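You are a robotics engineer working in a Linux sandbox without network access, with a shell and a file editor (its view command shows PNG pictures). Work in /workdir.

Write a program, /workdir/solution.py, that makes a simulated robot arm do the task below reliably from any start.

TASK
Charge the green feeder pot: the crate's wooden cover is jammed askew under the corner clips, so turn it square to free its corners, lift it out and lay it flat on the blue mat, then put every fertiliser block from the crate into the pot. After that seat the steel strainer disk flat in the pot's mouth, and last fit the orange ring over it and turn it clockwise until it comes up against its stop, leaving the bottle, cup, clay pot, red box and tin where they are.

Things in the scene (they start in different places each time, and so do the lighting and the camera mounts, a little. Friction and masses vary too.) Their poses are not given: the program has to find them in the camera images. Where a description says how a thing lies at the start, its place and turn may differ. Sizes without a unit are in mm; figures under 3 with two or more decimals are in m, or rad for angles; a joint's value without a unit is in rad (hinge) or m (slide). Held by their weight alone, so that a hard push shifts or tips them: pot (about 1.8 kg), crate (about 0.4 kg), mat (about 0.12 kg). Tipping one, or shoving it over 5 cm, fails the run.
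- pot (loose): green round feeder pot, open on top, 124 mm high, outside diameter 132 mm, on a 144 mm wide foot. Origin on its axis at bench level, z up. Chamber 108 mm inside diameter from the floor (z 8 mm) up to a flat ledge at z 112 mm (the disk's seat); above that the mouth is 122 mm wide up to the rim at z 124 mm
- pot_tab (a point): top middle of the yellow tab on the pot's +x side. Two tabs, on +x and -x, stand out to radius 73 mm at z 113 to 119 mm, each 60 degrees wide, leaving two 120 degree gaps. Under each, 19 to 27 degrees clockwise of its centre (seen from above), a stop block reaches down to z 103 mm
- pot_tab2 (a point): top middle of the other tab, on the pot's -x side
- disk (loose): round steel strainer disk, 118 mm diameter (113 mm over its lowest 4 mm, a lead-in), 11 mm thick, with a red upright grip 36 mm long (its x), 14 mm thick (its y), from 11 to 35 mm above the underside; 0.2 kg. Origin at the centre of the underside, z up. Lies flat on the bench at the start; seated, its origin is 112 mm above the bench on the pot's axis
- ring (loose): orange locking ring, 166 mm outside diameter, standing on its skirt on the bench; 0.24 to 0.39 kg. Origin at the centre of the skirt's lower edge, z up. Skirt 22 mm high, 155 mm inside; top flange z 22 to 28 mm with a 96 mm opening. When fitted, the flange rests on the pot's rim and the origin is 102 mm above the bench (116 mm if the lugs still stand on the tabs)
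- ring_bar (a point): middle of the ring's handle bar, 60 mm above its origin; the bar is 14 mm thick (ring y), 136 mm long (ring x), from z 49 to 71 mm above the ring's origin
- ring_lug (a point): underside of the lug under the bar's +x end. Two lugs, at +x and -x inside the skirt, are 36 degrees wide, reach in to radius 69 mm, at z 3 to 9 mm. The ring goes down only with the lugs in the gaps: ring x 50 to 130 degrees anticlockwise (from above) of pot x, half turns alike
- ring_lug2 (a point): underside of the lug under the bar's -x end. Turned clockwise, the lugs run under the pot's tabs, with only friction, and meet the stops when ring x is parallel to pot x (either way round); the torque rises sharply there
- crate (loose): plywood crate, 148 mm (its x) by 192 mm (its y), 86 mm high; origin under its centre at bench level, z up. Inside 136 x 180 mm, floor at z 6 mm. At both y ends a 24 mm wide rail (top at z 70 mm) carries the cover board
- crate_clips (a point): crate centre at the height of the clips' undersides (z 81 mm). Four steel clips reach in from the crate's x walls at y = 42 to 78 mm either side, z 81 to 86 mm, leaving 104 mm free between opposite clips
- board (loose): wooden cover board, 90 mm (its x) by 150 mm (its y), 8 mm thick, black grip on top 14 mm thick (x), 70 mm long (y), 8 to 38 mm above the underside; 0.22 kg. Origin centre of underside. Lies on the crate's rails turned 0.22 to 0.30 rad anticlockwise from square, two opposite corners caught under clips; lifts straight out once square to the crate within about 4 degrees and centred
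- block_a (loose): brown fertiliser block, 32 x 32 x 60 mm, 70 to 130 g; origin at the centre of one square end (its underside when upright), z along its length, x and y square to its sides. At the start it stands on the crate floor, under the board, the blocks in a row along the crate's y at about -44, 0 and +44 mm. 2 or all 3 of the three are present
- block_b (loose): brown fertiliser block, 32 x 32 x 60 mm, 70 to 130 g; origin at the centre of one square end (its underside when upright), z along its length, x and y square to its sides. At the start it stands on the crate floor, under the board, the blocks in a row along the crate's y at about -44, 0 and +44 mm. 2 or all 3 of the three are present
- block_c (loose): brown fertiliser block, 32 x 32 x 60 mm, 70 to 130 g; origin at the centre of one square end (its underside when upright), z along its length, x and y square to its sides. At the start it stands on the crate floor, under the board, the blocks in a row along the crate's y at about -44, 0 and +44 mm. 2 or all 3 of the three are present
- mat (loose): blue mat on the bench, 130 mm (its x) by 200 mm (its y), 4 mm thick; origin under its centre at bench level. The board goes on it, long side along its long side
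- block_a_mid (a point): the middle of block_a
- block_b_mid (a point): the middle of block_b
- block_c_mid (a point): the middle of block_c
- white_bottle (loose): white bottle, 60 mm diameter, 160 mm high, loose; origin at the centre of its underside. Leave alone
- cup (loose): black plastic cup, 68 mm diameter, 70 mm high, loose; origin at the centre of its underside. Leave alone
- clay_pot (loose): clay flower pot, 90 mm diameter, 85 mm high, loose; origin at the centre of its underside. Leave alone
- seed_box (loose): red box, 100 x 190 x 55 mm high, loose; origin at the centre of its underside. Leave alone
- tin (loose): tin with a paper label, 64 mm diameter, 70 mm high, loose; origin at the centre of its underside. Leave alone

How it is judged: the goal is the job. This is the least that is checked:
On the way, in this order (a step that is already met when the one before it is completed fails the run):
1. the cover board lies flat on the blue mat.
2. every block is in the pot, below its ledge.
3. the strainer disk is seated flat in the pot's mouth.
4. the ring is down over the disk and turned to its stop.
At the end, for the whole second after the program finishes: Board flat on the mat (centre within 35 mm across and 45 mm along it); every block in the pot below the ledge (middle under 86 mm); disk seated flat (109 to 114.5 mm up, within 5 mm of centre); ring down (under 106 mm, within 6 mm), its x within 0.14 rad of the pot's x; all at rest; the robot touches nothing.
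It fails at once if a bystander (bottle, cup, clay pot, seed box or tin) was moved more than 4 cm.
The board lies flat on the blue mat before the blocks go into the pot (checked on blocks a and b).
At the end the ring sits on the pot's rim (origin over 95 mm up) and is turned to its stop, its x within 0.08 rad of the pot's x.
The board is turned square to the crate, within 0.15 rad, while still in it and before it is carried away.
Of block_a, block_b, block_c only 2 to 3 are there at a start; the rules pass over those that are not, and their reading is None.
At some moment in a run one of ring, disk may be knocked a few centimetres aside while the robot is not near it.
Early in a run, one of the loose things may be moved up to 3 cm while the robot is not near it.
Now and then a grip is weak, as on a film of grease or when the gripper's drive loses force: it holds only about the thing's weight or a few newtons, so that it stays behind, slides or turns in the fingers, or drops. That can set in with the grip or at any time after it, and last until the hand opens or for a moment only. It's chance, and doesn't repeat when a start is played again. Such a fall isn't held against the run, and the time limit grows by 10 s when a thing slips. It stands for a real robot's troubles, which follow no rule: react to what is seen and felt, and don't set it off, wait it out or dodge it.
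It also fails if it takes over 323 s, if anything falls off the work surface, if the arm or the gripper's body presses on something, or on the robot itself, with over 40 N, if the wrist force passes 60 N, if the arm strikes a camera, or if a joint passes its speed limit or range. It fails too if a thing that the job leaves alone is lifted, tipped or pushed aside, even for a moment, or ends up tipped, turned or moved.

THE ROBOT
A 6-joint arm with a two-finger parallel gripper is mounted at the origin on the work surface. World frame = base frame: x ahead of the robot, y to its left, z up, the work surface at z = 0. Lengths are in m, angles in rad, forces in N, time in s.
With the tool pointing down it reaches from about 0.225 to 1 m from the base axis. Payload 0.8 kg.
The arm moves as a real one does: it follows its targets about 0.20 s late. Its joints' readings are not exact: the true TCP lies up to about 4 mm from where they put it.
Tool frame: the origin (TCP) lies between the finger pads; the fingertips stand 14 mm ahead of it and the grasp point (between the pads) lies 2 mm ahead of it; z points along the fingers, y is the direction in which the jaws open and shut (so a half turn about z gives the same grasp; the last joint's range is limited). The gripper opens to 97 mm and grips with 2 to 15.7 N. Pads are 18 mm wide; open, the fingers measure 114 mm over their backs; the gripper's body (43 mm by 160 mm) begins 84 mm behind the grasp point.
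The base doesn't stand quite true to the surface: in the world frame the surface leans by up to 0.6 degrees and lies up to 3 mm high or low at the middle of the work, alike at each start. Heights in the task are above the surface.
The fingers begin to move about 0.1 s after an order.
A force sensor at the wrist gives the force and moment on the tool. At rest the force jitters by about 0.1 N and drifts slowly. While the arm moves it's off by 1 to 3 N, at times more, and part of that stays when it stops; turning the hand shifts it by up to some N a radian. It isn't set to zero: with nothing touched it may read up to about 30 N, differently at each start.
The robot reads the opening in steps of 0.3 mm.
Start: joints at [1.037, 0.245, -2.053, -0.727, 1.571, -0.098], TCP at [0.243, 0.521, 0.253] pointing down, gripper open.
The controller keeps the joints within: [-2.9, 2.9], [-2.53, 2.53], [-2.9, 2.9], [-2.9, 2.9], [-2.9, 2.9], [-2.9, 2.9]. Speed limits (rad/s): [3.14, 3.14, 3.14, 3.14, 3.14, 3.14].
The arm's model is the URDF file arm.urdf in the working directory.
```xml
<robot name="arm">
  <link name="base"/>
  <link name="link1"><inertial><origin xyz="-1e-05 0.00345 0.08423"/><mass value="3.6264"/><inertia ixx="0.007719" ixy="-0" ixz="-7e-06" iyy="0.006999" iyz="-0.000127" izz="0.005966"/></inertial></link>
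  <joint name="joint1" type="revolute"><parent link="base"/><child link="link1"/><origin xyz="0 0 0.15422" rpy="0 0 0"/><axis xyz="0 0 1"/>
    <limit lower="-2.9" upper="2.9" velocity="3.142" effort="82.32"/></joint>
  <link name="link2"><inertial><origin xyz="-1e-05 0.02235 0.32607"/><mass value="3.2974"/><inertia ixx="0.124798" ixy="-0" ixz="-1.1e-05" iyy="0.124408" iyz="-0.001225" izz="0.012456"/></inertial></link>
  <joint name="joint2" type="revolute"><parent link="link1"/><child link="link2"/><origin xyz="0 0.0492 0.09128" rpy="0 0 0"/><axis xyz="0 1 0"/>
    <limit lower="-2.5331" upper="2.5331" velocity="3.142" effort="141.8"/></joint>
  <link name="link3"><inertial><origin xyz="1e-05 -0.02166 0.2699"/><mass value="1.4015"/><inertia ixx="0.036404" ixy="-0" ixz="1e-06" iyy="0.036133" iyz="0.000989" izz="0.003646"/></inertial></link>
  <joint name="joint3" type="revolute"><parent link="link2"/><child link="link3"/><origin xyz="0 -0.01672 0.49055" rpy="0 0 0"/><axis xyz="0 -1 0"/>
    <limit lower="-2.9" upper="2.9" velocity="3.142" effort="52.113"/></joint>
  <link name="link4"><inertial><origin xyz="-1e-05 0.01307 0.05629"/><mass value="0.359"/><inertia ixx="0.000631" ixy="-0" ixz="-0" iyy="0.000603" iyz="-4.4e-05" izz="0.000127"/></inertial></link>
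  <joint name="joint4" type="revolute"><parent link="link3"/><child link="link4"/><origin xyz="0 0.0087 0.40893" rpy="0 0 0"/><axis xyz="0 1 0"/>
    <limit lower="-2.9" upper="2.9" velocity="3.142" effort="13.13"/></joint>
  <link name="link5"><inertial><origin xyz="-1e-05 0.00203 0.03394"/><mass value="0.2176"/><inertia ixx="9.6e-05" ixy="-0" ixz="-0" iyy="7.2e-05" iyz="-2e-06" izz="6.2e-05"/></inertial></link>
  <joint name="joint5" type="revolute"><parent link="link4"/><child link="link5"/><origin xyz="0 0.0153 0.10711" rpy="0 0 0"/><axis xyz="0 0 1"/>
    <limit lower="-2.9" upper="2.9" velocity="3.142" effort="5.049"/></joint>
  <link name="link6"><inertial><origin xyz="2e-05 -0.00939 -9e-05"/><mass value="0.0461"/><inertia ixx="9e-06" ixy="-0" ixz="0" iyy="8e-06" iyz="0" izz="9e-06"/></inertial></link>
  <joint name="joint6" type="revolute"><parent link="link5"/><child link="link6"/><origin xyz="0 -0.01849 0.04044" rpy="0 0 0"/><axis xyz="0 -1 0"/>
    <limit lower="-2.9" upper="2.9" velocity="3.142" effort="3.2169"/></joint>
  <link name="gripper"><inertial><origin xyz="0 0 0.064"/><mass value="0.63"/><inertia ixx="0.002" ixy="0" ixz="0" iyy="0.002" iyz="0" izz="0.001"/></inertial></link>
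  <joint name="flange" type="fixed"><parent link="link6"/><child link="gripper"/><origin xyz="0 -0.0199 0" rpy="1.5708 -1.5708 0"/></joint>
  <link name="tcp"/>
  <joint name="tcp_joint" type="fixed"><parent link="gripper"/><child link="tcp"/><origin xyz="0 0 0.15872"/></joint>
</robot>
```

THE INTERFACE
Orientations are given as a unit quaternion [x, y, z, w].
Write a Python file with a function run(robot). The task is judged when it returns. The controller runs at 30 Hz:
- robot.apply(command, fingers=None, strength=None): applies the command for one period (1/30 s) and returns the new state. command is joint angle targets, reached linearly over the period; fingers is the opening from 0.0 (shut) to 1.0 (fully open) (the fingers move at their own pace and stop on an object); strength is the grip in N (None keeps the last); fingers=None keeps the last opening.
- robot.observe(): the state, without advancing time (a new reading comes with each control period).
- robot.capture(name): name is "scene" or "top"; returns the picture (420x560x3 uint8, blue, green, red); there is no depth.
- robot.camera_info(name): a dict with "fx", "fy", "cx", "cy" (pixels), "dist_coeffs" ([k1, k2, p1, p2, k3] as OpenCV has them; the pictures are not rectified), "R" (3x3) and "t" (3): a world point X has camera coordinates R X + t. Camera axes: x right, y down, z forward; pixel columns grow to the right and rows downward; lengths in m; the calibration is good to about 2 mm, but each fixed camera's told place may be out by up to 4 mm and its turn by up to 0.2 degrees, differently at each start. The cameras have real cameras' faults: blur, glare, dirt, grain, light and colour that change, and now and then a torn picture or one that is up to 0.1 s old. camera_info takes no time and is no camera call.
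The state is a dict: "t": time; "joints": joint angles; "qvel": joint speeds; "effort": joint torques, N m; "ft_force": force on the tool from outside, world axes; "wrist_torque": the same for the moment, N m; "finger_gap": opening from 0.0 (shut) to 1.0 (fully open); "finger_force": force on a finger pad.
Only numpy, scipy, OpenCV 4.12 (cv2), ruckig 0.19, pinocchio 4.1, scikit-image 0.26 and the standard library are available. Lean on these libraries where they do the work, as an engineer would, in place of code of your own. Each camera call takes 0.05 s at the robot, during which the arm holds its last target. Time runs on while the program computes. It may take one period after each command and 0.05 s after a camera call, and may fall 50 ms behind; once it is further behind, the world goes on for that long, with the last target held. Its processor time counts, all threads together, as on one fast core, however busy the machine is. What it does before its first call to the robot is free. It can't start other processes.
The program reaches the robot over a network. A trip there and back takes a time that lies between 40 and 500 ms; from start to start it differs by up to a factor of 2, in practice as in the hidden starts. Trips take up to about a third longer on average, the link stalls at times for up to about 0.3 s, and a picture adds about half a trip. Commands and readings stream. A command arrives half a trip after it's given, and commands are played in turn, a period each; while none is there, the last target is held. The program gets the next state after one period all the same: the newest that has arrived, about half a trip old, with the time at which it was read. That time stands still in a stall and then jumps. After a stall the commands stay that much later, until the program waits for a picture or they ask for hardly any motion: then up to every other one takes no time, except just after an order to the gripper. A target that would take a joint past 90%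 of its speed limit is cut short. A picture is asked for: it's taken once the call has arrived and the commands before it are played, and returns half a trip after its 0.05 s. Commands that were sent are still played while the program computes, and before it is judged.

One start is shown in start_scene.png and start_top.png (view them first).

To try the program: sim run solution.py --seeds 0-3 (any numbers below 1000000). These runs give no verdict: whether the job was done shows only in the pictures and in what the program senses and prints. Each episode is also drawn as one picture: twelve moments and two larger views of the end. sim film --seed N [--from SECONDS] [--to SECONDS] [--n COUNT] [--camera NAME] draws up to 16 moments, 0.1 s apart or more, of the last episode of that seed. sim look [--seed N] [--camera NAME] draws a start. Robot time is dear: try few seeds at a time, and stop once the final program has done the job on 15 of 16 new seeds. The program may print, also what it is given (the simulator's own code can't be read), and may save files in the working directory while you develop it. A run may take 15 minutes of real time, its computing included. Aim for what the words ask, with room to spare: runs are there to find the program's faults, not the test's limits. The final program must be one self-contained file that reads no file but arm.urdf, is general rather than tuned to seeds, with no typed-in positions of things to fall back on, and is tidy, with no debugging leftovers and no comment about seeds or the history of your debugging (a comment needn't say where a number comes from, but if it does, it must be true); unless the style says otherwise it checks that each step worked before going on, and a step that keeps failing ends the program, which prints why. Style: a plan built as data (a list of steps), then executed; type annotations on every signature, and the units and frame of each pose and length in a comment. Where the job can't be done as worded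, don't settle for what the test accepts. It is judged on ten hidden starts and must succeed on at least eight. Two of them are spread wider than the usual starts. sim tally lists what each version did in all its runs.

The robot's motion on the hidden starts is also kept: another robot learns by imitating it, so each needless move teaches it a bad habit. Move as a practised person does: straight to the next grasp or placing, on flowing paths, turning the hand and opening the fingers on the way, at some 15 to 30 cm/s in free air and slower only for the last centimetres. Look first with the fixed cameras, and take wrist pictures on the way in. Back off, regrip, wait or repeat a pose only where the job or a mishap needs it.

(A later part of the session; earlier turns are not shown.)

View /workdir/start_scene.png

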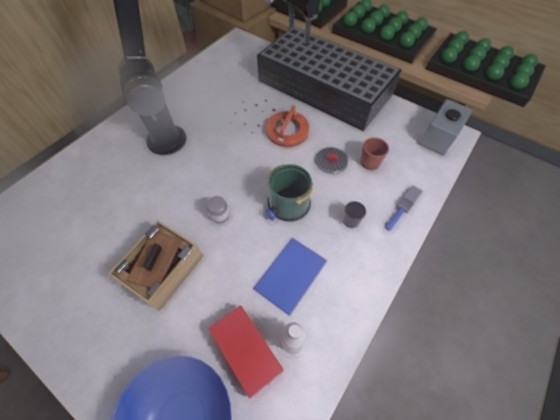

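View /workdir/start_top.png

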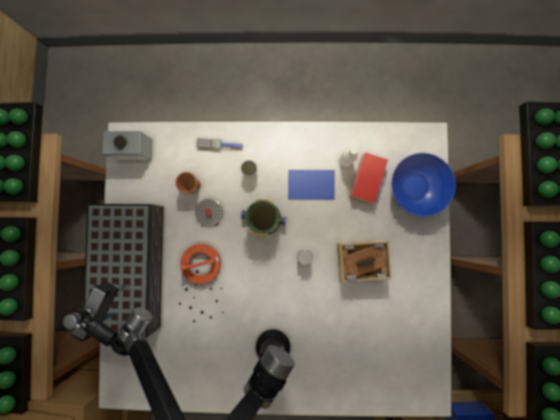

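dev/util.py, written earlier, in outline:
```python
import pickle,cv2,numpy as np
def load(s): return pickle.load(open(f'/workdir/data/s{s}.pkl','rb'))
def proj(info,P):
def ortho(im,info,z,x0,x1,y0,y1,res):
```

```bash
cd /workdir; cat > dev/p0_head.py <<'E'
"""Charge the feeder pot: cover board to the mat, blocks into the pot, disk seated, ring locked.

Things are found by drawing their models into the two fixed cameras' pictures and adjusting the
poses until drawing and picture agree. The gripper's body is measured in the same way whenever
the hand stands still, which ties both cameras to the arm's own readings.

Units are m, rad, N, N m and s. A pose is [x, y, z, yaw, tilt_x, tilt_y] in the world (base)
frame: a turn by yaw about z, then a lean by the rotation vector (tilt_x, tilt_y, 0). The hand's
pose is that of its grasp point, with x along the pads, y across the jaws and z up the fingers.
"""
from __future__ import annotations

from collections import deque
from dataclasses import dataclass, field
from typing import Any, Callable, Optional, Sequence

import cv2
import numpy as np
import pinocchio as pin
from scipy.ndimage import gaussian_filter1d

cv2.setNumThreads(1)

Array = np.ndarray
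Colour = tuple[float, float, float]  # blue, green, red, as a share of the bench's brightness
X, Y, Z, YAW = 0, 1, 2, 3
TILT = slice(4, 6)


class Mishap(Exception):
    """Something went wrong in a step; a fresh look and another try may mend it."""


# ------------------------------------------------------------------------------------ poses

def pose(x: float = 0.0, y: float = 0.0, z: float = 0.0, yaw: float = 0.0) -> Array:
    """A level pose (m, rad)."""
    return np.array([x, y, z, yaw, 0.0, 0.0])


def rotation(p: Array) -> Array:
    """The rotation matrix of a pose."""
    return pin.exp3(np.array([p[4], p[5], 0.0])) @ pin.exp3(np.array([0.0, 0.0, p[YAW]]))


def wrap(angle: float, period: float = 2 * np.pi) -> float:
    """The angle (rad) nearest zero among those a whole number of periods apart."""
    return (angle + period / 2) % period - period / 2


def to_pose(position: Array, turn: Array, near_yaw: float) -> Array:
    """The pose of a position (m) and rotation matrix, its yaw within half a turn of near_yaw."""
    tilt = np.array([-turn[1, 2], turn[0, 2], 0.0])
    tilt /= np.sinc(np.arccos(np.clip(turn[2, 2], -1.0, 1.0)) / np.pi)
    level = pin.exp3(-tilt) @ turn
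    yaw = near_yaw + wrap(np.arctan2(level[1, 0], level[0, 0]) - near_yaw)
    return np.r_[position, yaw, tilt[:2]]


def compose(frame: Array, local: Array) -> Array:
    """The world pose of a pose given in another pose's frame."""
    turn = rotation(frame)
    return to_pose(frame[:3] + turn @ local[:3], turn @ rotation(local), frame[YAW] + local[YAW])


def relative(frame: Array, p: Array) -> Array:
    """A world pose as seen in another pose's frame."""
    back = rotation(frame).T
    return to_pose(back @ (p[:3] - frame[:3]), back @ rotation(p), p[YAW] - frame[YAW])


def at_height(p: Array, z: float) -> Array:
    """The same pose at the world height z (m)."""
    return np.r_[p[:2], z, p[3:]]


def apart(a: Array, b: Array) -> float:
    """The horizontal distance (m) between two poses."""
    return float(np.hypot(a[X] - b[X], a[Y] - b[Y]))


E
cat > dev/p1_shapes.py <<'E'
# ----------------------------------------------------------------------------------- shapes

GREEN, DARK_GREEN, YELLOW = (0.33, 0.43, 0.27), (0.16, 0.21, 0.14), (0.35, 0.65, 0.8)
BLUE, ORANGE, RED = (0.85, 0.42, 0.29), (0.27, 0.44, 0.98), (0.3, 0.3, 0.85)
STEEL, BLACK, GREY = (0.7, 0.7, 0.7), (0.2, 0.2, 0.2), (0.55, 0.55, 0.55)
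PLYWOOD, SHADED_PLYWOOD, WOOD = (0.48, 0.68, 0.83), (0.2, 0.32, 0.42), (0.32, 0.44, 0.66)
BROWN = (0.16, 0.24, 0.36)


class Shape:
    """A thing's visible faces, in its own frame. Builders take mm; faces are kept in m.

    Faces of one material that face alike share a paint, whose colour is learnt from the picture.
    Seen from above, drawing faces in the order of their `levels` hides what should be hidden.
    """

    def __init__(self, key_height: float, period: float = np.pi) -> None:
        self.key_height = key_height / 1000  # m above the origin: where most of what is seen lies
        self.period = period                 # rad: the turn after which it looks the same
        self.paints: list[tuple[Colour, str]] = []
        self.corners = np.zeros((0, 3))
        self.normals = np.zeros((0, 3))
        self.levels = np.zeros(0)
        self.starts = [0]
        self.paint_of: list[int] = []

    def face(self, corners: Array, normal: Sequence[float], level: float, colour: Colour,
             side: str) -> Shape:
        """Adds one flat face (corners and level in mm)."""
        if (colour, side) not in self.paints:
            self.paints.append((colour, side))
        self.paint_of.append(self.paints.index((colour, side)))
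        self.corners = np.vstack([self.corners, corners / 1000])
        self.normals = np.vstack([self.normals, normal])
        self.levels = np.append(self.levels, level / 1000)
        self.starts.append(len(self.corners))
        return self

    def top(self, outline: Array, z: float, colour: Colour, hole: Optional[Array] = None) -> Shape:
        """Adds an upward face at height z (mm), with or without a hole."""
        if hole is not None:
            outline = np.vstack([outline, outline[:1], hole[:1], hole[::-1]])
        return self.face(np.c_[outline, np.full(len(outline), z)], (0, 0, 1), z + 0.1, colour, "top")

    def walls(self, outline: Array, low: float, high: float, colour: Colour,
              inward: bool = False) -> Shape:
        """Adds the upright faces along an anticlockwise outline, from low to high (mm)."""
        for i, (a, b) in enumerate(zip(outline, np.roll(outline, -1, axis=0))):
            normal = np.array([b[1] - a[1], a[0] - b[0], 0.0]) * (-1 if inward else 1)
            side = f"{'inner' if inward else 'outer'} {i % 2 if len(outline) == 4 else ''}"
            corners = np.array([[*a, low], [*b, low], [*b, high], [*a, high]], float)
            self.face(corners, normal, low + 0.2 if inward else high, colour, side)
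        return self

    def prism(self, outline: Array, low: float, high: float, colour: Colour) -> Shape:
        """Adds a solid with the given outline, from low to high (mm)."""
        return self.walls(outline, low, high, colour).top(outline, high, colour)


def rectangle(size_x: float, size_y: float, x: float = 0.0, y: float = 0.0) -> Array:
    """An anticlockwise rectangle about (x, y), in mm."""
    return np.array([[1, 1], [-1, 1], [-1, -1], [1, -1]]) * [size_x / 2, size_y / 2] + [x, y]


def arc(radius: float, start: float = 0.0, stop: float = 345.0, count: int = 24) -> Array:
    """Points on a circle (mm) between two angles (degrees); by default the whole circle."""
    angles = np.radians(np.linspace(start, stop, count))
    return radius * np.c_[np.cos(angles), np.sin(angles)]


def pot_shape() -> Shape:
    """The feeder pot, with the blue taps on its y sides."""
    shape = Shape(120).prism(arc(72), 0, 8, BLACK).top(arc(54), 8.1, BLACK)
    shape.walls(arc(66), 8, 30, GREEN).walls(arc(66), 30, 113, GREEN).walls(arc(66), 113, 124, GREEN)
    shape.walls(arc(54), 8.1, 112, DARK_GREEN, inward=True).top(arc(61), 112, GREEN, arc(54))
    shape.walls(arc(61), 112, 124, DARK_GREEN, inward=True).top(arc(66), 124, GREEN, arc(61))
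    for sign in (1, -1):
        shape.prism(sign * np.vstack([arc(73, -30, 30, 5), arc(66, 30, -30, 5)]), 113, 119, YELLOW)
        shape.prism(sign * rectangle(20, 24, 0, 78), 20, 40, BLACK)
        shape.prism(sign * rectangle(32, 12, 0, 94), 16, 46, BLUE)
    return shape


def ring_shape() -> Shape:
    """The locking ring with its handle bar on two posts."""
    shape = Shape(30).walls(arc(83), 0, 28, ORANGE).walls(arc(48), 22, 28, ORANGE, inward=True)
    shape.top(arc(83), 28, ORANGE, arc(48))
    bar = (0.28, 0.45, 1.0)
    for sign in (1, -1):
        shape.walls(rectangle(14, 14, sign * 61), 28, 49, bar)
    return shape.prism(rectangle(136, 14), 49, 71, bar)


def crate_shape() -> Shape:
    """The crate with its rails and clips."""
    outside, inside = rectangle(148, 192), rectangle(136, 180)
    shape = Shape(80).top(inside, 6, SHADED_PLYWOOD).walls(inside, 6, 86, SHADED_PLYWOOD, inward=True)
    shape.walls(outside, 0, 85.5, PLYWOOD).top(outside, 85.5, PLYWOOD, inside)
    for y in (1, -1):
        shape.top(rectangle(136, 24, 0, y * 78), 70, (0.42, 0.6, 0.78))
        for x in (1, -1):
            shape.prism(rectangle(18, 36, x * 61, y * 60), 81, 86, STEEL)
    return shape


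SHAPES = {
    "pot": pot_shape(),
    "ring": ring_shape(),
    "crate": crate_shape(),
    "disk": Shape(30).prism(arc(59), 2, 11, STEEL).prism(rectangle(36, 14), 11, 35, RED),
    "board": Shape(10).prism(rectangle(90, 150), 0, 8, WOOD).prism(rectangle(14, 70), 8, 38, BLACK),
    "mat": Shape(4).top(rectangle(130, 200), 4, BLUE),
    "block": Shape(55, np.pi / 2).prism(rectangle(32, 32), 0, 60, BROWN),
    "lying block": Shape(28).prism(rectangle(60, 32), 0, 32, BROWN),
    "hand": Shape(140).prism(rectangle(43, 160), 84, 148, GREY),
}


@dataclass
class Body:
    """A shape at a pose (world frame; m, rad)."""
    name: str
    pose: Array

    @property
    def shape(self) -> Shape:
        """Its model."""
        return SHAPES[self.name]

    def corners(self) -> Array:
        """The corners of all its faces (m, world frame)."""
        return self.shape.corners @ rotation(self.pose).T + self.pose[:3]


E
cat > dev/p2_vision.py <<'E'
# ----------------------------------------------------------------------------------- vision

FINE = 4   # drawn points per pixel, each way
TILE = 10  # pixels: the side of the squares within which a paint has one colour
SEARCH_CELL = 0.005                          # m
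SEARCH_AREA = ((0.1, 1.0), (-0.7, 0.7))      # m, world x and y: the bench within the arm's reach


class Camera:
    """A fixed camera whose told pose is corrected from sightings of the hand."""

    def __init__(self, info: dict[str, Any]) -> None:
        self.focal = np.array([info["fx"], info["fy"]])
        self.centre = np.array([info["cx"], info["cy"]])
        self.distortion = np.asarray(info["dist_coeffs"], float)
        self.told = pin.SE3(np.asarray(info["R"], float), np.asarray(info["t"], float))
        self.turn, self.shift = self.told.rotation, self.told.translation
        self.sightings: list[tuple[Array, Array]] = []  # world point (m), pixel at which it was seen

    @property
    def position(self) -> Array:
        """Where the camera is (m, world frame)."""
        return -self.turn.T @ self.shift

    def project(self, points: Array) -> Array:
        """The pixels of world points (m)."""
        local = points @ self.turn.T + self.shift
        x, y = local[..., 0] / local[..., 2], local[..., 1] / local[..., 2]
        k1, k2, p1, p2, k3 = self.distortion
        r2 = x * x + y * y
        radial = 1 + r2 * (k1 + r2 * (k2 + r2 * k3))
        bent = (x * radial + 2 * p1 * x * y + p2 * (r2 + 2 * x * x),
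                y * radial + 2 * p2 * x * y + p1 * (r2 + 2 * y * y))
        return np.stack(bent, axis=-1) * self.focal + self.centre

    def add_sighting(self, point: Array, pixel: Array) -> None:
        """Corrects the camera's pose, trusting most the sightings near this point (m, world)."""
        self.sightings.append((point, pixel))
        points, pixels = map(np.array, zip(*self.sightings))
        spread = np.repeat([0.004, 0.003], 3)  # m and rad: how far the told pose may be out

        def misses(correction: Array) -> Array:
            moved = pin.exp6(correction * spread) * self.told
            self.turn, self.shift = moved.rotation, moved.translation
            return (self.project(points) - pixels).ravel()

        slope = np.array([misses(step) for step in np.eye(6)]).T
        miss = misses(np.zeros(6))
        slope -= miss[:, None]
        noise = np.repeat(0.2 + 0.6 * np.linalg.norm(points - point, axis=1), 2)  # pixels
        weight = noise ** -2.0
        for _ in range(4):
            correction = -np.linalg.solve(slope.T * weight @ slope + np.eye(6), slope.T * weight @ miss)
            weight = 1 / (noise ** 2 + 0.25 * (miss + slope @ correction) ** 2)
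        misses(correction)


@dataclass
class View:
    """One picture, with the pixels that the arm's links and the hand cover."""
    camera: Camera
    image: Array       # as a share of the bench's colour
    arm_mask: Array
    hand_mask: Array
    blur: float        # pixels


def tint(colours: Array) -> Array:
    """Colours as redness, yellowness and (less weighty) lightness, all zero for the bench."""
    blue, green, red = colours[..., 0], colours[..., 1], colours[..., 2]
    light = (blue + green + red) / 3
    return np.stack([(red - green) / (light + 0.2), 0.8 * (green - blue) / (light + 0.2),
                     0.2 * (np.minimum(light, 1.1) - 1)], axis=-1).astype(np.float32)


def search_grid(z: float, every: int = 1) -> Array:
    """The world points (m) of the search area at height z."""
    xs, ys = (np.arange(low, high, SEARCH_CELL * every) for low, high in SEARCH_AREA)
    return np.stack([*np.meshgrid(xs, ys, indexing="ij"), np.full((len(xs), len(ys)), z)], axis=-1)


def balance(picture: Array, camera: Camera) -> Array:
    """A picture divided by the bench's colour in it."""
    pixels = camera.project(search_grid(0.0, every=4)).astype(np.float32)
    samples = cv2.remap(picture, pixels, None, cv2.INTER_NEAREST).reshape(-1, 3)
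    bench = np.median(samples[samples[:, 1] >= np.percentile(samples[:, 1], 35)], axis=0)
    return picture.astype(np.float32) / np.maximum(bench, 1).astype(np.float32)


class Window:
    """The part of a view round one body, into which it and its neighbours are drawn."""

    def __init__(self, view: View, body: Body, others: Sequence[Body], margin: int) -> None:
        self.view, self.name = view, body.name
        outline = view.camera.project(body.corners())
        size = np.array(view.image.shape[1::-1])
        self.low = np.clip(outline.min(axis=0).astype(int) - margin, 0, size - TILE)
        tiles = (np.minimum(outline.max(axis=0).astype(int) + margin + TILE, size) - self.low) // TILE
        self.columns, self.rows = np.maximum(tiles, 1) * TILE
        crop = np.s_[self.low[1]:self.low[1] + self.rows, self.low[0]:self.low[0] + self.columns]
        self.image = view.image[crop]
        self.clear = 1.0 - (view.arm_mask[crop] | (view.hand_mask[crop] & (body.name != "hand")))
        self.own = len(body.shape.paints)
        self.nominal = [(1.0, 1.0, 1.0)] + [colour for colour, _ in body.shape.paints]
        self.fixed_faces: list[tuple[float, int, Array]] = []
        for other in others:
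            pixels = view.camera.project(other.corners()) - self.low
            if (pixels.max(axis=0) > 0).all() and (pixels.min(axis=0) < (self.columns, self.rows)).all():
                self.fixed_faces += self.faces(other, len(self.nominal))
                self.nominal += [colour for colour, _ in other.shape.paints]
        row, column = np.indices((self.rows, self.columns))
        self.tile_of = (row // TILE * (self.columns // TILE) + column // TILE).ravel()
        self.pixel_of = (row * self.columns + column).repeat(FINE, axis=0).repeat(FINE, axis=1).ravel()

    def faces(self, body: Body, first_paint: int) -> list[tuple[float, int, Array]]:
        """Level, paint and outline (in 16ths of a drawn point) of the faces turned to the camera."""
        shape, corners, camera = body.shape, body.corners(), self.view.camera
        points = np.rint(((camera.project(corners) - self.low + 0.5) * FINE - 0.5) * 16).astype(np.int32)
        facing = (shape.normals @ rotation(body.pose).T) * (camera.position - corners[shape.starts[:-1]])
        levels = (shape.levels + body.pose[Z]).tolist()
        return [(levels[i], first_paint + shape.paint_of[i], points[shape.starts[i]:shape.starts[i + 1]])
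                for i in np.flatnonzero(facing.sum(axis=1) > 0).tolist()]

    def draw(self, p: Array) -> Array:
        """The paint at each drawn point with the body at pose p; 0 is the background."""
        canvas = np.zeros((self.rows * FINE, self.columns * FINE), np.uint8)
        faces = self.fixed_faces + self.faces(Body(self.name, p), 1)
        for _, paint, outline in sorted(faces, key=lambda face: face[0]):
            if len(outline) == 4:
                cv2.fillConvexPoly(canvas, outline, paint, cv2.LINE_8, 4)
            else:
                cv2.fillPoly(canvas, [outline], paint, cv2.LINE_8, 4)
        return canvas.ravel()

    def shares(self, p: Array, blur: float) -> Array:
        """Each paint's share in each pixel, blurred by `blur` pixels."""
        paints = len(self.nominal)
        counts = np.bincount(self.pixel_of * paints + self.draw(p), minlength=self.tile_of.size * paints)
        return self.soften(counts.reshape(self.rows, self.columns, paints), blur)

    def soften(self, counts: Array, blur: float) -> Array:
        """Sums over drawn points turned into blurred pixel means."""
        return cv2.GaussianBlur(counts.astype(np.float32) / FINE ** 2, (int(2 * blur + 0.7) * 2 + 1,) * 2, blur)

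    def tiled(self, values: Array) -> Array:
        """Pixel values regrouped as (tile, pixel, channel)."""
        blocks = values.reshape(self.rows // TILE, TILE, self.columns // TILE, TILE, -1)
        return blocks.swapaxes(1, 2).reshape(-1, TILE * TILE, blocks.shape[-1])

    def equations(self, p: Array, steps: Array, extra_blur: float) -> tuple[Array, Array]:
        """The normal equations for moving p by multiples of the given pose steps.

        The paints' colours are solved for tile by tile, so shadows and glare do little harm.
        """
        blur = float(np.hypot(self.view.blur, extra_blur))
        shares = self.tiled(self.shares(p, blur))
        image = self.tiled(cv2.GaussianBlur(self.image, (0, 0), extra_blur) if extra_blur else self.image)
        clear = self.tiled(self.clear).astype(np.float32)
        pull = np.eye(len(self.nominal), dtype=np.float32) * (3.0 if extra_blur else 0.3)
        weight = clear
        for _ in range(2):
            weighted = (shares * weight).swapaxes(1, 2)
            gram, moments = weighted @ shares, weighted @ image
            overall = np.linalg.solve(gram.sum(axis=0) + pull, moments.sum(axis=0) + pull @ np.float32(self.nominal))
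            inverse = np.linalg.inv(gram + pull)
            colours = inverse @ (moments + pull @ overall)
            miss = image - shares @ colours
            square = (miss * miss).sum(axis=2, keepdims=True)
            near = (shares[..., 1:self.own + 1].sum(axis=2, keepdims=True) > 0.05) & (clear > 0)
            if near.sum() < 10:
                return np.zeros((len(steps), len(steps))), np.zeros(len(steps))
            variance = float(np.median(square[near])) + 3e-4
            weight = clear / (1 + square / (9 * variance))
        self.debug = (shares @ colours, overall, variance, float((np.log1p(square / .01) * clear).sum()))
        slopes = np.concatenate([self.change(p - step, p + step, colours) for step in steps], axis=2)
        slopes = self.tiled(self.soften(slopes / 2, blur))
        unexplained = slopes - shares @ (inverse @ (weighted @ slopes))
        left = (slopes * weight).reshape(-1, len(steps), 3).swapaxes(0, 1).reshape(len(steps), -1)
        right = unexplained.reshape(-1, len(steps), 3).swapaxes(0, 1).reshape(len(steps), -1)
        noise = 6 * variance * blur ** 2  # neighbouring pixels' errors go together
        return left @ right.T / noise, left @ miss.ravel() / noise

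    def change(self, before: Array, after: Array, colours: Array) -> Array:
        """How the drawing changes between two poses, summed over each pixel's drawn points."""
        old, new = self.draw(before), self.draw(after)
        moved = np.flatnonzero(old != new)
        pixels = self.pixel_of[moved]
        tiles = self.tile_of[pixels]
        gain = colours[tiles, new[moved]] - colours[tiles, old[moved]]
        sums = np.bincount((pixels[:, None] * 3 + np.arange(3)).ravel(), gain.ravel(), self.tile_of.size * 3)
        return sums.reshape(self.rows, self.columns, 3)

    def likeness(self, p: Array) -> tuple[float, float]:
        """How well the picture's tints match the model's at p (-1 to 1), and the pixels in sight."""
        shares = self.shares(p, self.view.blur)
        own = shares[..., 1:self.own + 1].sum(axis=2)
        near = (cv2.dilate(own, np.ones((3, 3))) > 0.2) & (self.clear > 0)
        model, seen = tint(shares[near] @ np.float32(self.nominal)), tint(self.image[near])
        norm = np.sqrt((model ** 2).sum() * ((seen ** 2).sum() + 1e-3 * len(seen))) + 1e-9
        return float((model * seen).sum() / norm), float((own * self.clear).sum())


def fit(views: Sequence[View], body: Body, spread: Sequence[float], others: Sequence[Body] = (),
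        rough: bool = False) -> Array:
    """The pose at which a body's drawing best matches the views.

    `spread` says how far each part of body.pose may be out (m, rad; 0 holds it fixed). A rough
    start is first drawn in on blurred pictures.
    """
    free = np.flatnonzero(spread)
    reach = np.linalg.norm(body.shape.corners[:, :2], axis=1).max()
    steps = np.diag(np.repeat([0.0015, 0.002 / reach], 3))[free]
    prior = np.diag((steps.sum(axis=1) / np.asarray(spread)[free]) ** 2)
    moved = np.zeros(len(free))
    for extra_blur, rounds, enough in [(1.5, 6, 0.8)] * rough + [(0.0, 5, 0.25)]:
        start = Body(body.name, body.pose + moved @ steps)
        windows = [Window(view, start, others, 7 if extra_blur else 4) for view in views]
        for _ in range(rounds):
            parts = [window.equations(body.pose + moved @ steps, steps, extra_blur) for window in windows]
            move = np.linalg.solve(prior + sum(a for a, _ in parts), sum(b for _, b in parts) - prior @ moved)
            moved += move / max(1.0, np.abs(move).max() / 5)
            if np.abs(move).max() < enough:
                break
    return body.pose + moved @ steps


def likeness(views: Sequence[View], body: Body, others: Sequence[Body] = ()) -> float:
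    """How well the views show the body at its pose: near 1 if it is there, 0 if it is hidden."""
    scores, pixels = np.array([Window(view, body, others, 3).likeness(body.pose) for view in views]).T
    return float(scores @ pixels / (pixels.sum() + 5))


def plan_view(name: str, yaw: float) -> tuple[Array, Array]:
    """A shape's tints from straight above, in search cells, and the cells on or next to it."""
    shape = SHAPES[name]
    half = int(np.linalg.norm(shape.corners[:, :2], axis=1).max() / SEARCH_CELL) + 4
    canvas = np.ones(((2 * half + 1) * 3,) * 2 + (3,), np.float32)
    points = np.rint(Body(name, pose(yaw=yaw)).corners()[:, 1::-1] / SEARCH_CELL * 3 + 3 * half + 1).astype(np.int32)
    for i in np.argsort(shape.levels):
        if shape.normals[i, 2] > 0:
            cv2.fillPoly(canvas, [points[shape.starts[i]:shape.starts[i + 1]]], shape.paints[shape.paint_of[i]][0])
    small = cv2.resize(canvas, (2 * half + 1,) * 2, interpolation=cv2.INTER_AREA)
    near = cv2.dilate((small.min(axis=2) < 0.99).astype(np.float32), cv2.getStructuringElement(cv2.MORPH_ELLIPSE, (5, 5)))
    return tint(cv2.GaussianBlur(small, (0, 0), 0.7)), near


YAWS = {name: np.arange(0, shape.period - 0.01, np.pi / 18) for name, shape in SHAPES.items()}
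TEMPLATES = {name: tuple(map(np.array, zip(*[plan_view(name, yaw) for yaw in YAWS[name]]))) for name in SHAPES}


def candidates(views: Sequence[View], name: str, z: float, near: Optional[Array] = None,
               radius: float = 0.06, count: int = 6) -> list[tuple[float, Array]]:
    """Likely poses of a thing standing at height z (m), best first, each with its score.

    The whole bench is searched, or the part within `radius` (m) of the pose `near`.
    """
    templates, supports = TEMPLATES[name]
    half = templates.shape[1] // 2
    grid = search_grid(z + SHAPES[name].key_height)
    if near is not None:
        cells = np.arange(-half - int(radius / SEARCH_CELL), half + int(radius / SEARCH_CELL) + 1) * SEARCH_CELL
        grid = np.stack(np.meshgrid(near[X] + cells, near[Y] + cells, grid[0, 0, 2:], indexing="ij"), axis=-1)[:, :, 0]
    total, seen = 0.0, 0.0
    for view in views:
        pixels = view.camera.project(grid).astype(np.float32)
        hidden = cv2.remap(view.arm_mask | view.hand_mask, pixels, None, cv2.INTER_NEAREST, borderValue=1)
        clear = (1 - hidden).astype(np.float32)
        total = total + tint(cv2.remap(view.image, pixels, None, cv2.INTER_LINEAR)) * clear[..., None]
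        seen = seen + clear
    tints, seen = total / np.maximum(seen, 1)[..., None], np.minimum(seen, 1)
    energy = (tints ** 2).sum(axis=2) + np.float32(0.002)
    mean = templates.mean(axis=0)
    rough = cv2.matchTemplate(tints, mean, cv2.TM_CCORR) / np.sqrt(
        cv2.matchTemplate(energy, supports.mean(axis=0), cv2.TM_CCORR))
    found = []
    for _ in range(count):
        i, j = np.unravel_index(rough.argmax(), rough.shape)
        if rough[i, j] <= 0:
            break
        cv2.circle(rough, (int(j), int(i)), half, 0.0, -1)
        i, j = max(i - 3, 0), max(j - 3, 0)
        patch = np.s_[i:i + 2 * half + 7, j:j + 2 * half + 7]
        scores = overlaps(tints[patch], templates) / np.sqrt(
            overlaps(energy[patch], supports) * (overlaps(seen[patch], (templates ** 2).sum(axis=3))
                                                 + 0.2 * (mean ** 2).sum()))
        di, dj, k = np.unravel_index(scores.argmax(), scores.shape)
        found.append((float(scores.max()), pose(*grid[i + di + half, j + dj + half, :2], z, YAWS[name][k])))
    return sorted(found, key=lambda candidate: -candidate[0])


def overlaps(patch: Array, templates: Array) -> Array:
    """The product sum of each template with each place in a patch, as (row, column, template)."""
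    places = np.lib.stride_tricks.sliding_window_view(patch, templates.shape[1:])
    return places.reshape(*places.shape[:2], -1) @ templates.reshape(len(templates), -1).T


E
cat > dev/vt.py <<'E'
import sys,time,os; os.environ['OPENBLAS_NUM_THREADS']='1'; sys.path.insert(0,'/workdir/dev')
from util import *
exec(''.join(open(f'/workdir/dev/{f}.py').read() for f in ['p0_head','p1_shapes','p2_vision']))
np.set_printoptions(precision=4,suppress=True,linewidth=200)
def views(d,k=0,blur=(.9,1.0)):
    out=[]
    for c,b in zip(('scene','top'),blur):
        cam=Camera(d['info'][c]);z=np.zeros((420,560),np.uint8);out.append(View(cam,balance(d['ims'][c][k],cam),z,z,b))
    return out
def show(vs,b,others=(),S=200):
    r=[]
    for v in vs:
        w=Window(v,b,others,4);w.equations(b.pose,np.eye(6)[:1]*.001,0.)
        lab=w.draw(b.pose).reshape(w.rows*4,-1)
        im=cv2.resize(w.image*w.clear[...,None].clip(.5,1).astype(np.float32),None,fx=8,fy=8,interpolation=cv2.INTER_CUBIC)*190
        l=cv2.resize(lab,None,fx=2,fy=2,interpolation=cv2.INTER_NEAREST);e=(l!=np.roll(l,1,0))|(l!=np.roll(l,1,1))
        im[e]=(0,255,0);f=S/max(im.shape[:2]);im=cv2.resize(im,None,fx=f,fy=f,interpolation=cv2.INTER_AREA)
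        o=np.zeros((S,S,3),np.uint8);o[:im.shape[0],:im.shape[1]]=im.clip(0,255)[:S,:S];r.append(o)
    return np.hstack(r)
E
cat > dev/t1.py <<'E'
exec(open('/workdir/dev/vt.py').read())
res={}
for s in range(30):
    vs=views(load(s));line=f'{s:2d}';res[s]={}
    for n,z in [('pot',0),('ring',0),('disk',0),('mat',0),('crate',0),('board',.07)]:
        t=time.process_time();c=candidates(vs,n,z,near=res[s]['crate'] if n=='board' else None,radius=.02 if n=='board' else 0);t1=time.process_time()
        oth=[Body(k,v) for k,v in res[s].items()]
        if n=='crate':
            b=candidates(vs,'board',.07,near=c[0][1],radius=.02)[0][1];oth.append(Body('board',b))
        p=fit(vs,Body(n,c[0][1]),[.02,.02,.01,.3,0,0],oth,rough=True);t2=time.process_time();res[s][n]=p
        line+=f' |{n} {c[0][0]:.2f}/{c[1][0] if len(c)>1 else 0:.2f} d{apart(p,c[0][1])*1e3:.0f},{np.degrees(p[3]-c[0][1][3]):.0f} z{(p[2]-z)*1e3:.0f} L{likeness(vs,Body(n,p),oth):.2f} {1e3*(t1-t):.0f}+{1e3*(t2-t1):.0f}'
    print(line)
pickle.dump(res,open('/workdir/data/res.pkl','wb'))
rows=[]
for s in (0,11,16,21):
    vs=views(load(s));r=[show(vs,Body(n,p),[Body(k,v) for k,v in res[s].items() if k!=n],330) for n,p in res[s].items() if n in('pot','ring','crate')]
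    rows.append(np.hstack(r))
cv2.imwrite('/tmp/a.png',np.vstack(rows))
E
python dev/t1.py
```

View /tmp/a.png

```text
 0 |pot 0.71/0.49 d1,1 z1 L0.81 31+57 |ring 0.85/0.68 d1,-1 z2 L0.94 23+46 |disk 0.44/0.39 d27,-6 z43 L0.47 21+60 |mat 0.88/0.83 d1,-4 z-2 L0.96 30+46 |crate 0.82/0.64 d1,-4 z-0 L0.91 30+128 |board 0.83/0.00 d7,8 z1 L0.98 3+51
 1 |pot 0.73/0.47 d7,-4 z-8 L0.82 24+112 |ring 0.88/0.64 d2,-1 z-7 L0.96 23+77 |disk 0.83/0.42 d4,10 z-8 L0.91 19+43 |mat 0.91/0.83 d2,-3 z-15 L0.99 27+40 |crate 0.83/0.69 d4,-3 z-6 L0.92 29+62 |board 0.82/0.00 d2,12 z-10 L0.98 4+69
 2 |pot 0.64/0.53 d5,-13 z5 L0.76 26+141 |ring 0.84/0.66 d9,-9 z12 L0.94 24+126 |disk 0.78/0.44 d7,-1 z12 L0.77 22+68 |mat 0.91/0.83 d4,3 z6 L0.98 28+32 |crate 0.87/0.67 d3,-2 z5 L0.93 28+99 |board 0.81/0.00 d9,12 z8 L0.97 3+68
 3 |pot 0.68/0.49 d3,3 z-1 L0.80 25+71 |ring 0.83/0.67 d4,13 z-1 L0.92 26+75 |disk 0.74/0.49 d4,-12 z2 L0.79 23+37 |mat 0.90/0.82 d2,4 z-2 L0.98 29+52 |crate 0.85/0.69 d2,-1 z-1 L0.93 28+87 |board 0.81/0.00 d8,14 z-4 L0.97 3+89
 4 |pot 0.70/0.50 d2,4 z-1 L0.87 24+100 |ring 0.87/0.64 d2,-1 z5 L0.95 25+65 |disk 0.80/0.44 d4,3 z3 L0.88 23+27 |mat 0.90/0.83 d3,-4 z-6 L0.98 32+60 |crate 0.86/0.71 d4,2 z-5 L0.91 32+111 |board 0.80/0.00 d10,17 z-0 L0.96 4+116
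 5 |pot 0.64/0.50 d5,-1 z-0 L0.84 26+81 |ring 0.83/0.67 d4,-28 z2 L0.93 22+108 |disk 0.49/0.41 d11,4 z12 L0.62 20+90 |mat 0.90/0.83 d0,-5 z-6 L0.99 27+78 |crate 0.85/0.65 d5,-0 z8 L0.90 28+111 |board 0.80/0.00 d11,14 z2 L0.95 3+69
 6 |pot 0.75/0.48 d2,3 z2 L0.85 34+90 |ring 0.86/0.68 d2,29 z5 L0.97 28+111 |disk 0.80/0.43 d5,3 z8 L0.87 25+72 |mat 0.90/0.83 d3,5 z-1 L0.99 34+57 |crate 0.83/0.68 d5,4 z1 L0.90 33+126 |board 0.81/0.00 d1,10 z5 L0.96 4+119
 7 |pot 0.72/0.49 d3,-5 z6 L0.87 33+103 |ring 0.86/0.68 d1,16 z7 L0.96 22+79 |disk 0.80/0.41 d2,-10 z7 L0.92 20+27 |mat 0.90/0.83 d3,-4 z5 L0.99 28+48 |crate 0.85/0.66 d4,4 z10 L0.94 29+124 |board 0.80/0.00 d15,8 z9 L0.97 3+77
 8 |pot 0.73/0.47 d4,5 z-8 L0.85 30+121 |ring 0.88/0.67 d7,-3 z-7 L0.97 27+88 |disk 0.81/0.42 d4,4 z-5 L0.86 21+64 |mat 0.91/0.82 d4,-2 z-10 L0.99 31+49 |crate 0.82/0.67 d4,-3 z-8 L0.90 29+112 |board 0.80/0.00 d10,10 z-4 L0.96 4+74
 9 |pot 0.65/0.50 d6,4 z3 L0.76 25+124 |ring 0.80/0.65 d2,-18 z6 L0.86 22+93 |disk 0.59/0.47 d10,8 z13 L0.58 20+58 |mat 0.91/0.83 d1,1 z3 L0.98 27+50 |crate 0.84/0.65 d4,-5 z4 L0.90 28+121 |board 0.82/0.00 d8,8 z8 L0.96 4+60
10 |pot 0.75/0.47 d6,1 z-4 L0.85 25+74 |ring 0.84/0.68 d5,-27 z-2 L0.95 22+73 |disk 0.76/0.43 d4,3 z3 L0.82 19+52 |mat 0.91/0.83 d4,1 z-8 L0.99 27+59 |crate 0.84/0.68 d3,-1 z-3 L0.90 28+104 |board 0.82/0.00 d7,13 z-8 L0.97 3+49
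11 |pot 0.68/0.51 d2,2 z-0 L0.85 24+52 |ring 0.84/0.65 d4,-30 z-1 L0.96 23+78 |disk 0.78/0.42 d4,6 z-4 L0.87 22+44 |mat 0.89/0.83 d3,4 z-8 L0.96 27+47 |crate 0.81/0.72 d4,-4 z-2 L0.86 29+176 |board 0.78/0.00 d10,11 z5 L0.93 4+104
12 |pot 0.71/0.47 d4,-0 z-5 L0.89 26+88 |ring 0.85/0.69 d5,-24 z-9 L0.97 22+80 |disk 0.79/0.40 d5,-6 z-5 L0.85 24+34 |mat 0.90/0.80 d2,-5 z-10 L0.99 29+51 |crate 0.83/0.69 d5,-4 z-8 L0.93 28+89 |board 0.83/0.00 d7,11 z-3 L0.97 4+79
13 |pot 0.66/0.48 d2,-6 z-0 L0.80 25+115 |ring 0.84/0.67 d7,-12 z5 L0.91 24+114 |disk 0.65/0.43 d4,20 z-3 L0.69 20+38 |mat 0.90/0.83 d2,1 z-14 L0.92 30+104 |crate 0.85/0.65 d4,-3 z3 L0.92 30+178 |board 0.80/0.00 d14,14 z10 L0.96 4+89
14 |pot 0.65/0.50 d8,0 z4 L0.75 27+129 |ring 0.86/0.64 d3,3 z6 L0.97 25+74 |disk 0.81/0.42 d3,-10 z6 L0.90 20+44 |mat 0.90/0.84 d1,-5 z1 L0.99 32+51 |crate 0.85/0.69 d5,1 z8 L0.92 29+111 |board 0.81/0.00 d7,4 z8 L0.97 4+74
15 |pot 0.69/0.52 d6,4 z-1 L0.91 28+70 |ring 0.86/0.66 d2,-8 z-1 L0.98 23+89 |disk 0.78/0.40 d7,1 z-4 L0.90 20+51 |mat 0.91/0.82 d2,1 z-4 L0.99 31+22 |crate 0.84/0.68 d3,-2 z1 L0.93 30+78 |board 0.83/0.00 d2,5 z0 L0.98 4+52
16 |pot 0.73/0.47 d7,1 z-1 L0.86 25+113 |ring 0.85/0.66 d6,-13 z0 L0.93 25+85 |disk 0.77/0.41 d5,3 z4 L0.82 22+65 |mat 0.91/0.82 d7,-1 z-7 L0.98 29+91 |crate 0.83/0.69 d6,2 z4 L0.89 30+158 |board 0.83/0.00 d6,7 z-4 L0.97 4+58
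17 |pot 0.72/0.50 d6,2 z-10 L0.81 28+68 |ring 0.83/0.63 d5,-23 z-2 L0.94 24+75 |disk 0.70/0.45 d3,-2 z-9 L0.74 21+87 |mat 0.90/0.83 d4,-4 z-13 L0.99 29+58 |crate 0.85/0.68 d1,-1 z-5 L0.90 29+98 |board 0.80/0.00 d6,15 z-12 L0.96 4+68
18 |pot 0.74/0.47 d6,4 z-3 L0.86 28+107 |ring 0.85/0.66 d3,5 z1 L0.95 23+49 |disk 0.75/0.43 d2,1 z3 L0.79 20+61 |mat 0.91/0.84 d4,1 z-7 L0.98 29+76 |crate 0.83/0.71 d5,-0 z-5 L0.87 31+131 |board 0.79/0.00 d6,15 z3 L0.96 4+80
19 |pot 0.71/0.53 d3,4 z7 L0.87 27+94 |ring 0.87/0.64 d4,4 z9 L0.96 22+67 |disk 0.80/0.40 d8,9 z15 L0.78 20+49 |mat 0.91/0.81 d5,-4 z1 L0.98 28+58 |crate 0.84/0.70 d3,-4 z10 L0.89 30+88 |board 0.79/0.00 d14,10 z17 L0.94 4+77
20 |pot 0.70/0.48 d7,1 z-3 L0.85 28+71 |ring 0.86/0.66 d3,-0 z-0 L0.97 25+56 |disk 0.76/0.43 d3,6 z-1 L0.87 21+101 |mat 0.91/0.82 d3,-3 z-4 L0.99 33+34 |crate 0.80/0.68 d2,-0 z-1 L0.89 34+77 |board 0.79/0.00 d11,13 z1 L0.95 4+111
21 |pot 0.73/0.48 d1,6 z3 L0.81 27+103 |ring 0.87/0.67 d7,4 z9 L0.94 26+75 |disk 0.79/0.41 d5,-3 z2 L0.82 20+23 |mat 0.90/0.82 d4,1 z7 L0.96 30+47 |crate 0.83/0.65 d4,-1 z-2 L0.92 31+96 |board 0.82/0.00 d2,4 z0 L0.97 4+52
22 |pot 0.71/0.47 d2,5 z-0 L0.78 26+85 |ring 0.85/0.69 d3,-19 z4 L0.93 23+110 |disk 0.71/0.45 d4,15 z1 L0.72 20+58 |mat 0.91/0.83 d0,0 z-2 L0.99 28+43 |crate 0.83/0.67 d2,-4 z-2 L0.92 28+67 |board 0.83/0.00 d6,9 z0 L0.97 3+70
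23 |pot 0.72/0.50 d4,7 z1 L0.88 24+100 |ring 0.87/0.66 d1,-0 z6 L0.97 22+43 |disk 0.75/0.42 d1,-7 z6 L0.82 19+39 |mat 0.90/0.84 d3,-3 z-0 L0.98 27+52 |crate 0.85/0.68 d3,-5 z3 L0.92 29+125 |board 0.81/0.00 d6,9 z-4 L0.97 3+70
24 |pot 0.73/0.50 d5,1 z-8 L0.83 25+85 |ring 0.87/0.66 d2,2 z-6 L0.95 22+44 |disk 0.51/0.48 d4,9 z-13 L0.65 20+84 |mat 0.90/0.83 d4,5 z-13 L0.98 27+61 |crate 0.87/0.68 d3,1 z-8 L0.94 30+90 |board 0.81/0.00 d8,15 z-11 L0.97 4+69
25 |pot 0.70/0.49 d3,-7 z-9 L0.91 25+109 |ring 0.85/0.65 d1,7 z-6 L0.98 22+73 |disk 0.78/0.41 d8,-23 z-11 L0.88 20+77 |mat 0.90/0.82 d3,4 z-13 L0.99 27+51 |crate 0.84/0.69 d3,-3 z1 L0.92 29+118 |board 0.81/0.00 d9,14 z-0 L0.97 3+87
26 |pot 0.69/0.51 d5,3 z-8 L0.85 25+61 |ring 0.85/0.68 d3,-28 z-6 L0.96 23+97 |disk 0.77/0.42 d3,-16 z-5 L0.87 19+58 |mat 0.91/0.83 d2,-3 z-12 L0.99 27+34 |crate 0.84/0.70 d2,-4 z-8 L0.91 28+100 |board 0.81/0.00 d7,10 z-1 L0.95 3+55
27 |pot 0.71/0.48 d1,-1 z1 L0.88 25+37 |ring 0.87/0.68 d3,-1 z3 L0.97 22+55 |disk 0.81/0.42 d1,7 z3 L0.89 20+45 |mat 0.90/0.84 d3,-5 z-2 L0.99 27+62 |crate 0.84/0.68 d2,4 z-3 L0.93 29+167 |board 0.83/0.00 d4,7 z-7 L0.98 4+88
28 |pot 0.72/0.50 d3,1 z1 L0.88 25+41 |ring 0.86/0.70 d2,5 z6 L0.97 23+70 |disk 0.81/0.41 d7,-14 z0 L0.89 20+33 |mat 0.91/0.84 d2,-3 z-2 L0.99 29+40 |crate 0.83/0.66 d3,-3 z1 L0.93 33+129 |board 0.83/0.00 d4,14 z0 L0.98 4+94
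29 |pot 0.69/0.51 d1,-2 z-3 L0.77 35+106 |ring 0.85/0.65 d2,-7 z-2 L0.94 44+143 |disk 0.77/0.41 d1,6 z-0 L0.81 23+86 |mat 0.90/0.80 d2,2 z-10 L0.97 41+100 |crate 0.86/0.66 d1,-2 z-2 L0.93 72+174 |board 0.81/0.00 d4,3 z-5 L0.96 9+216
```

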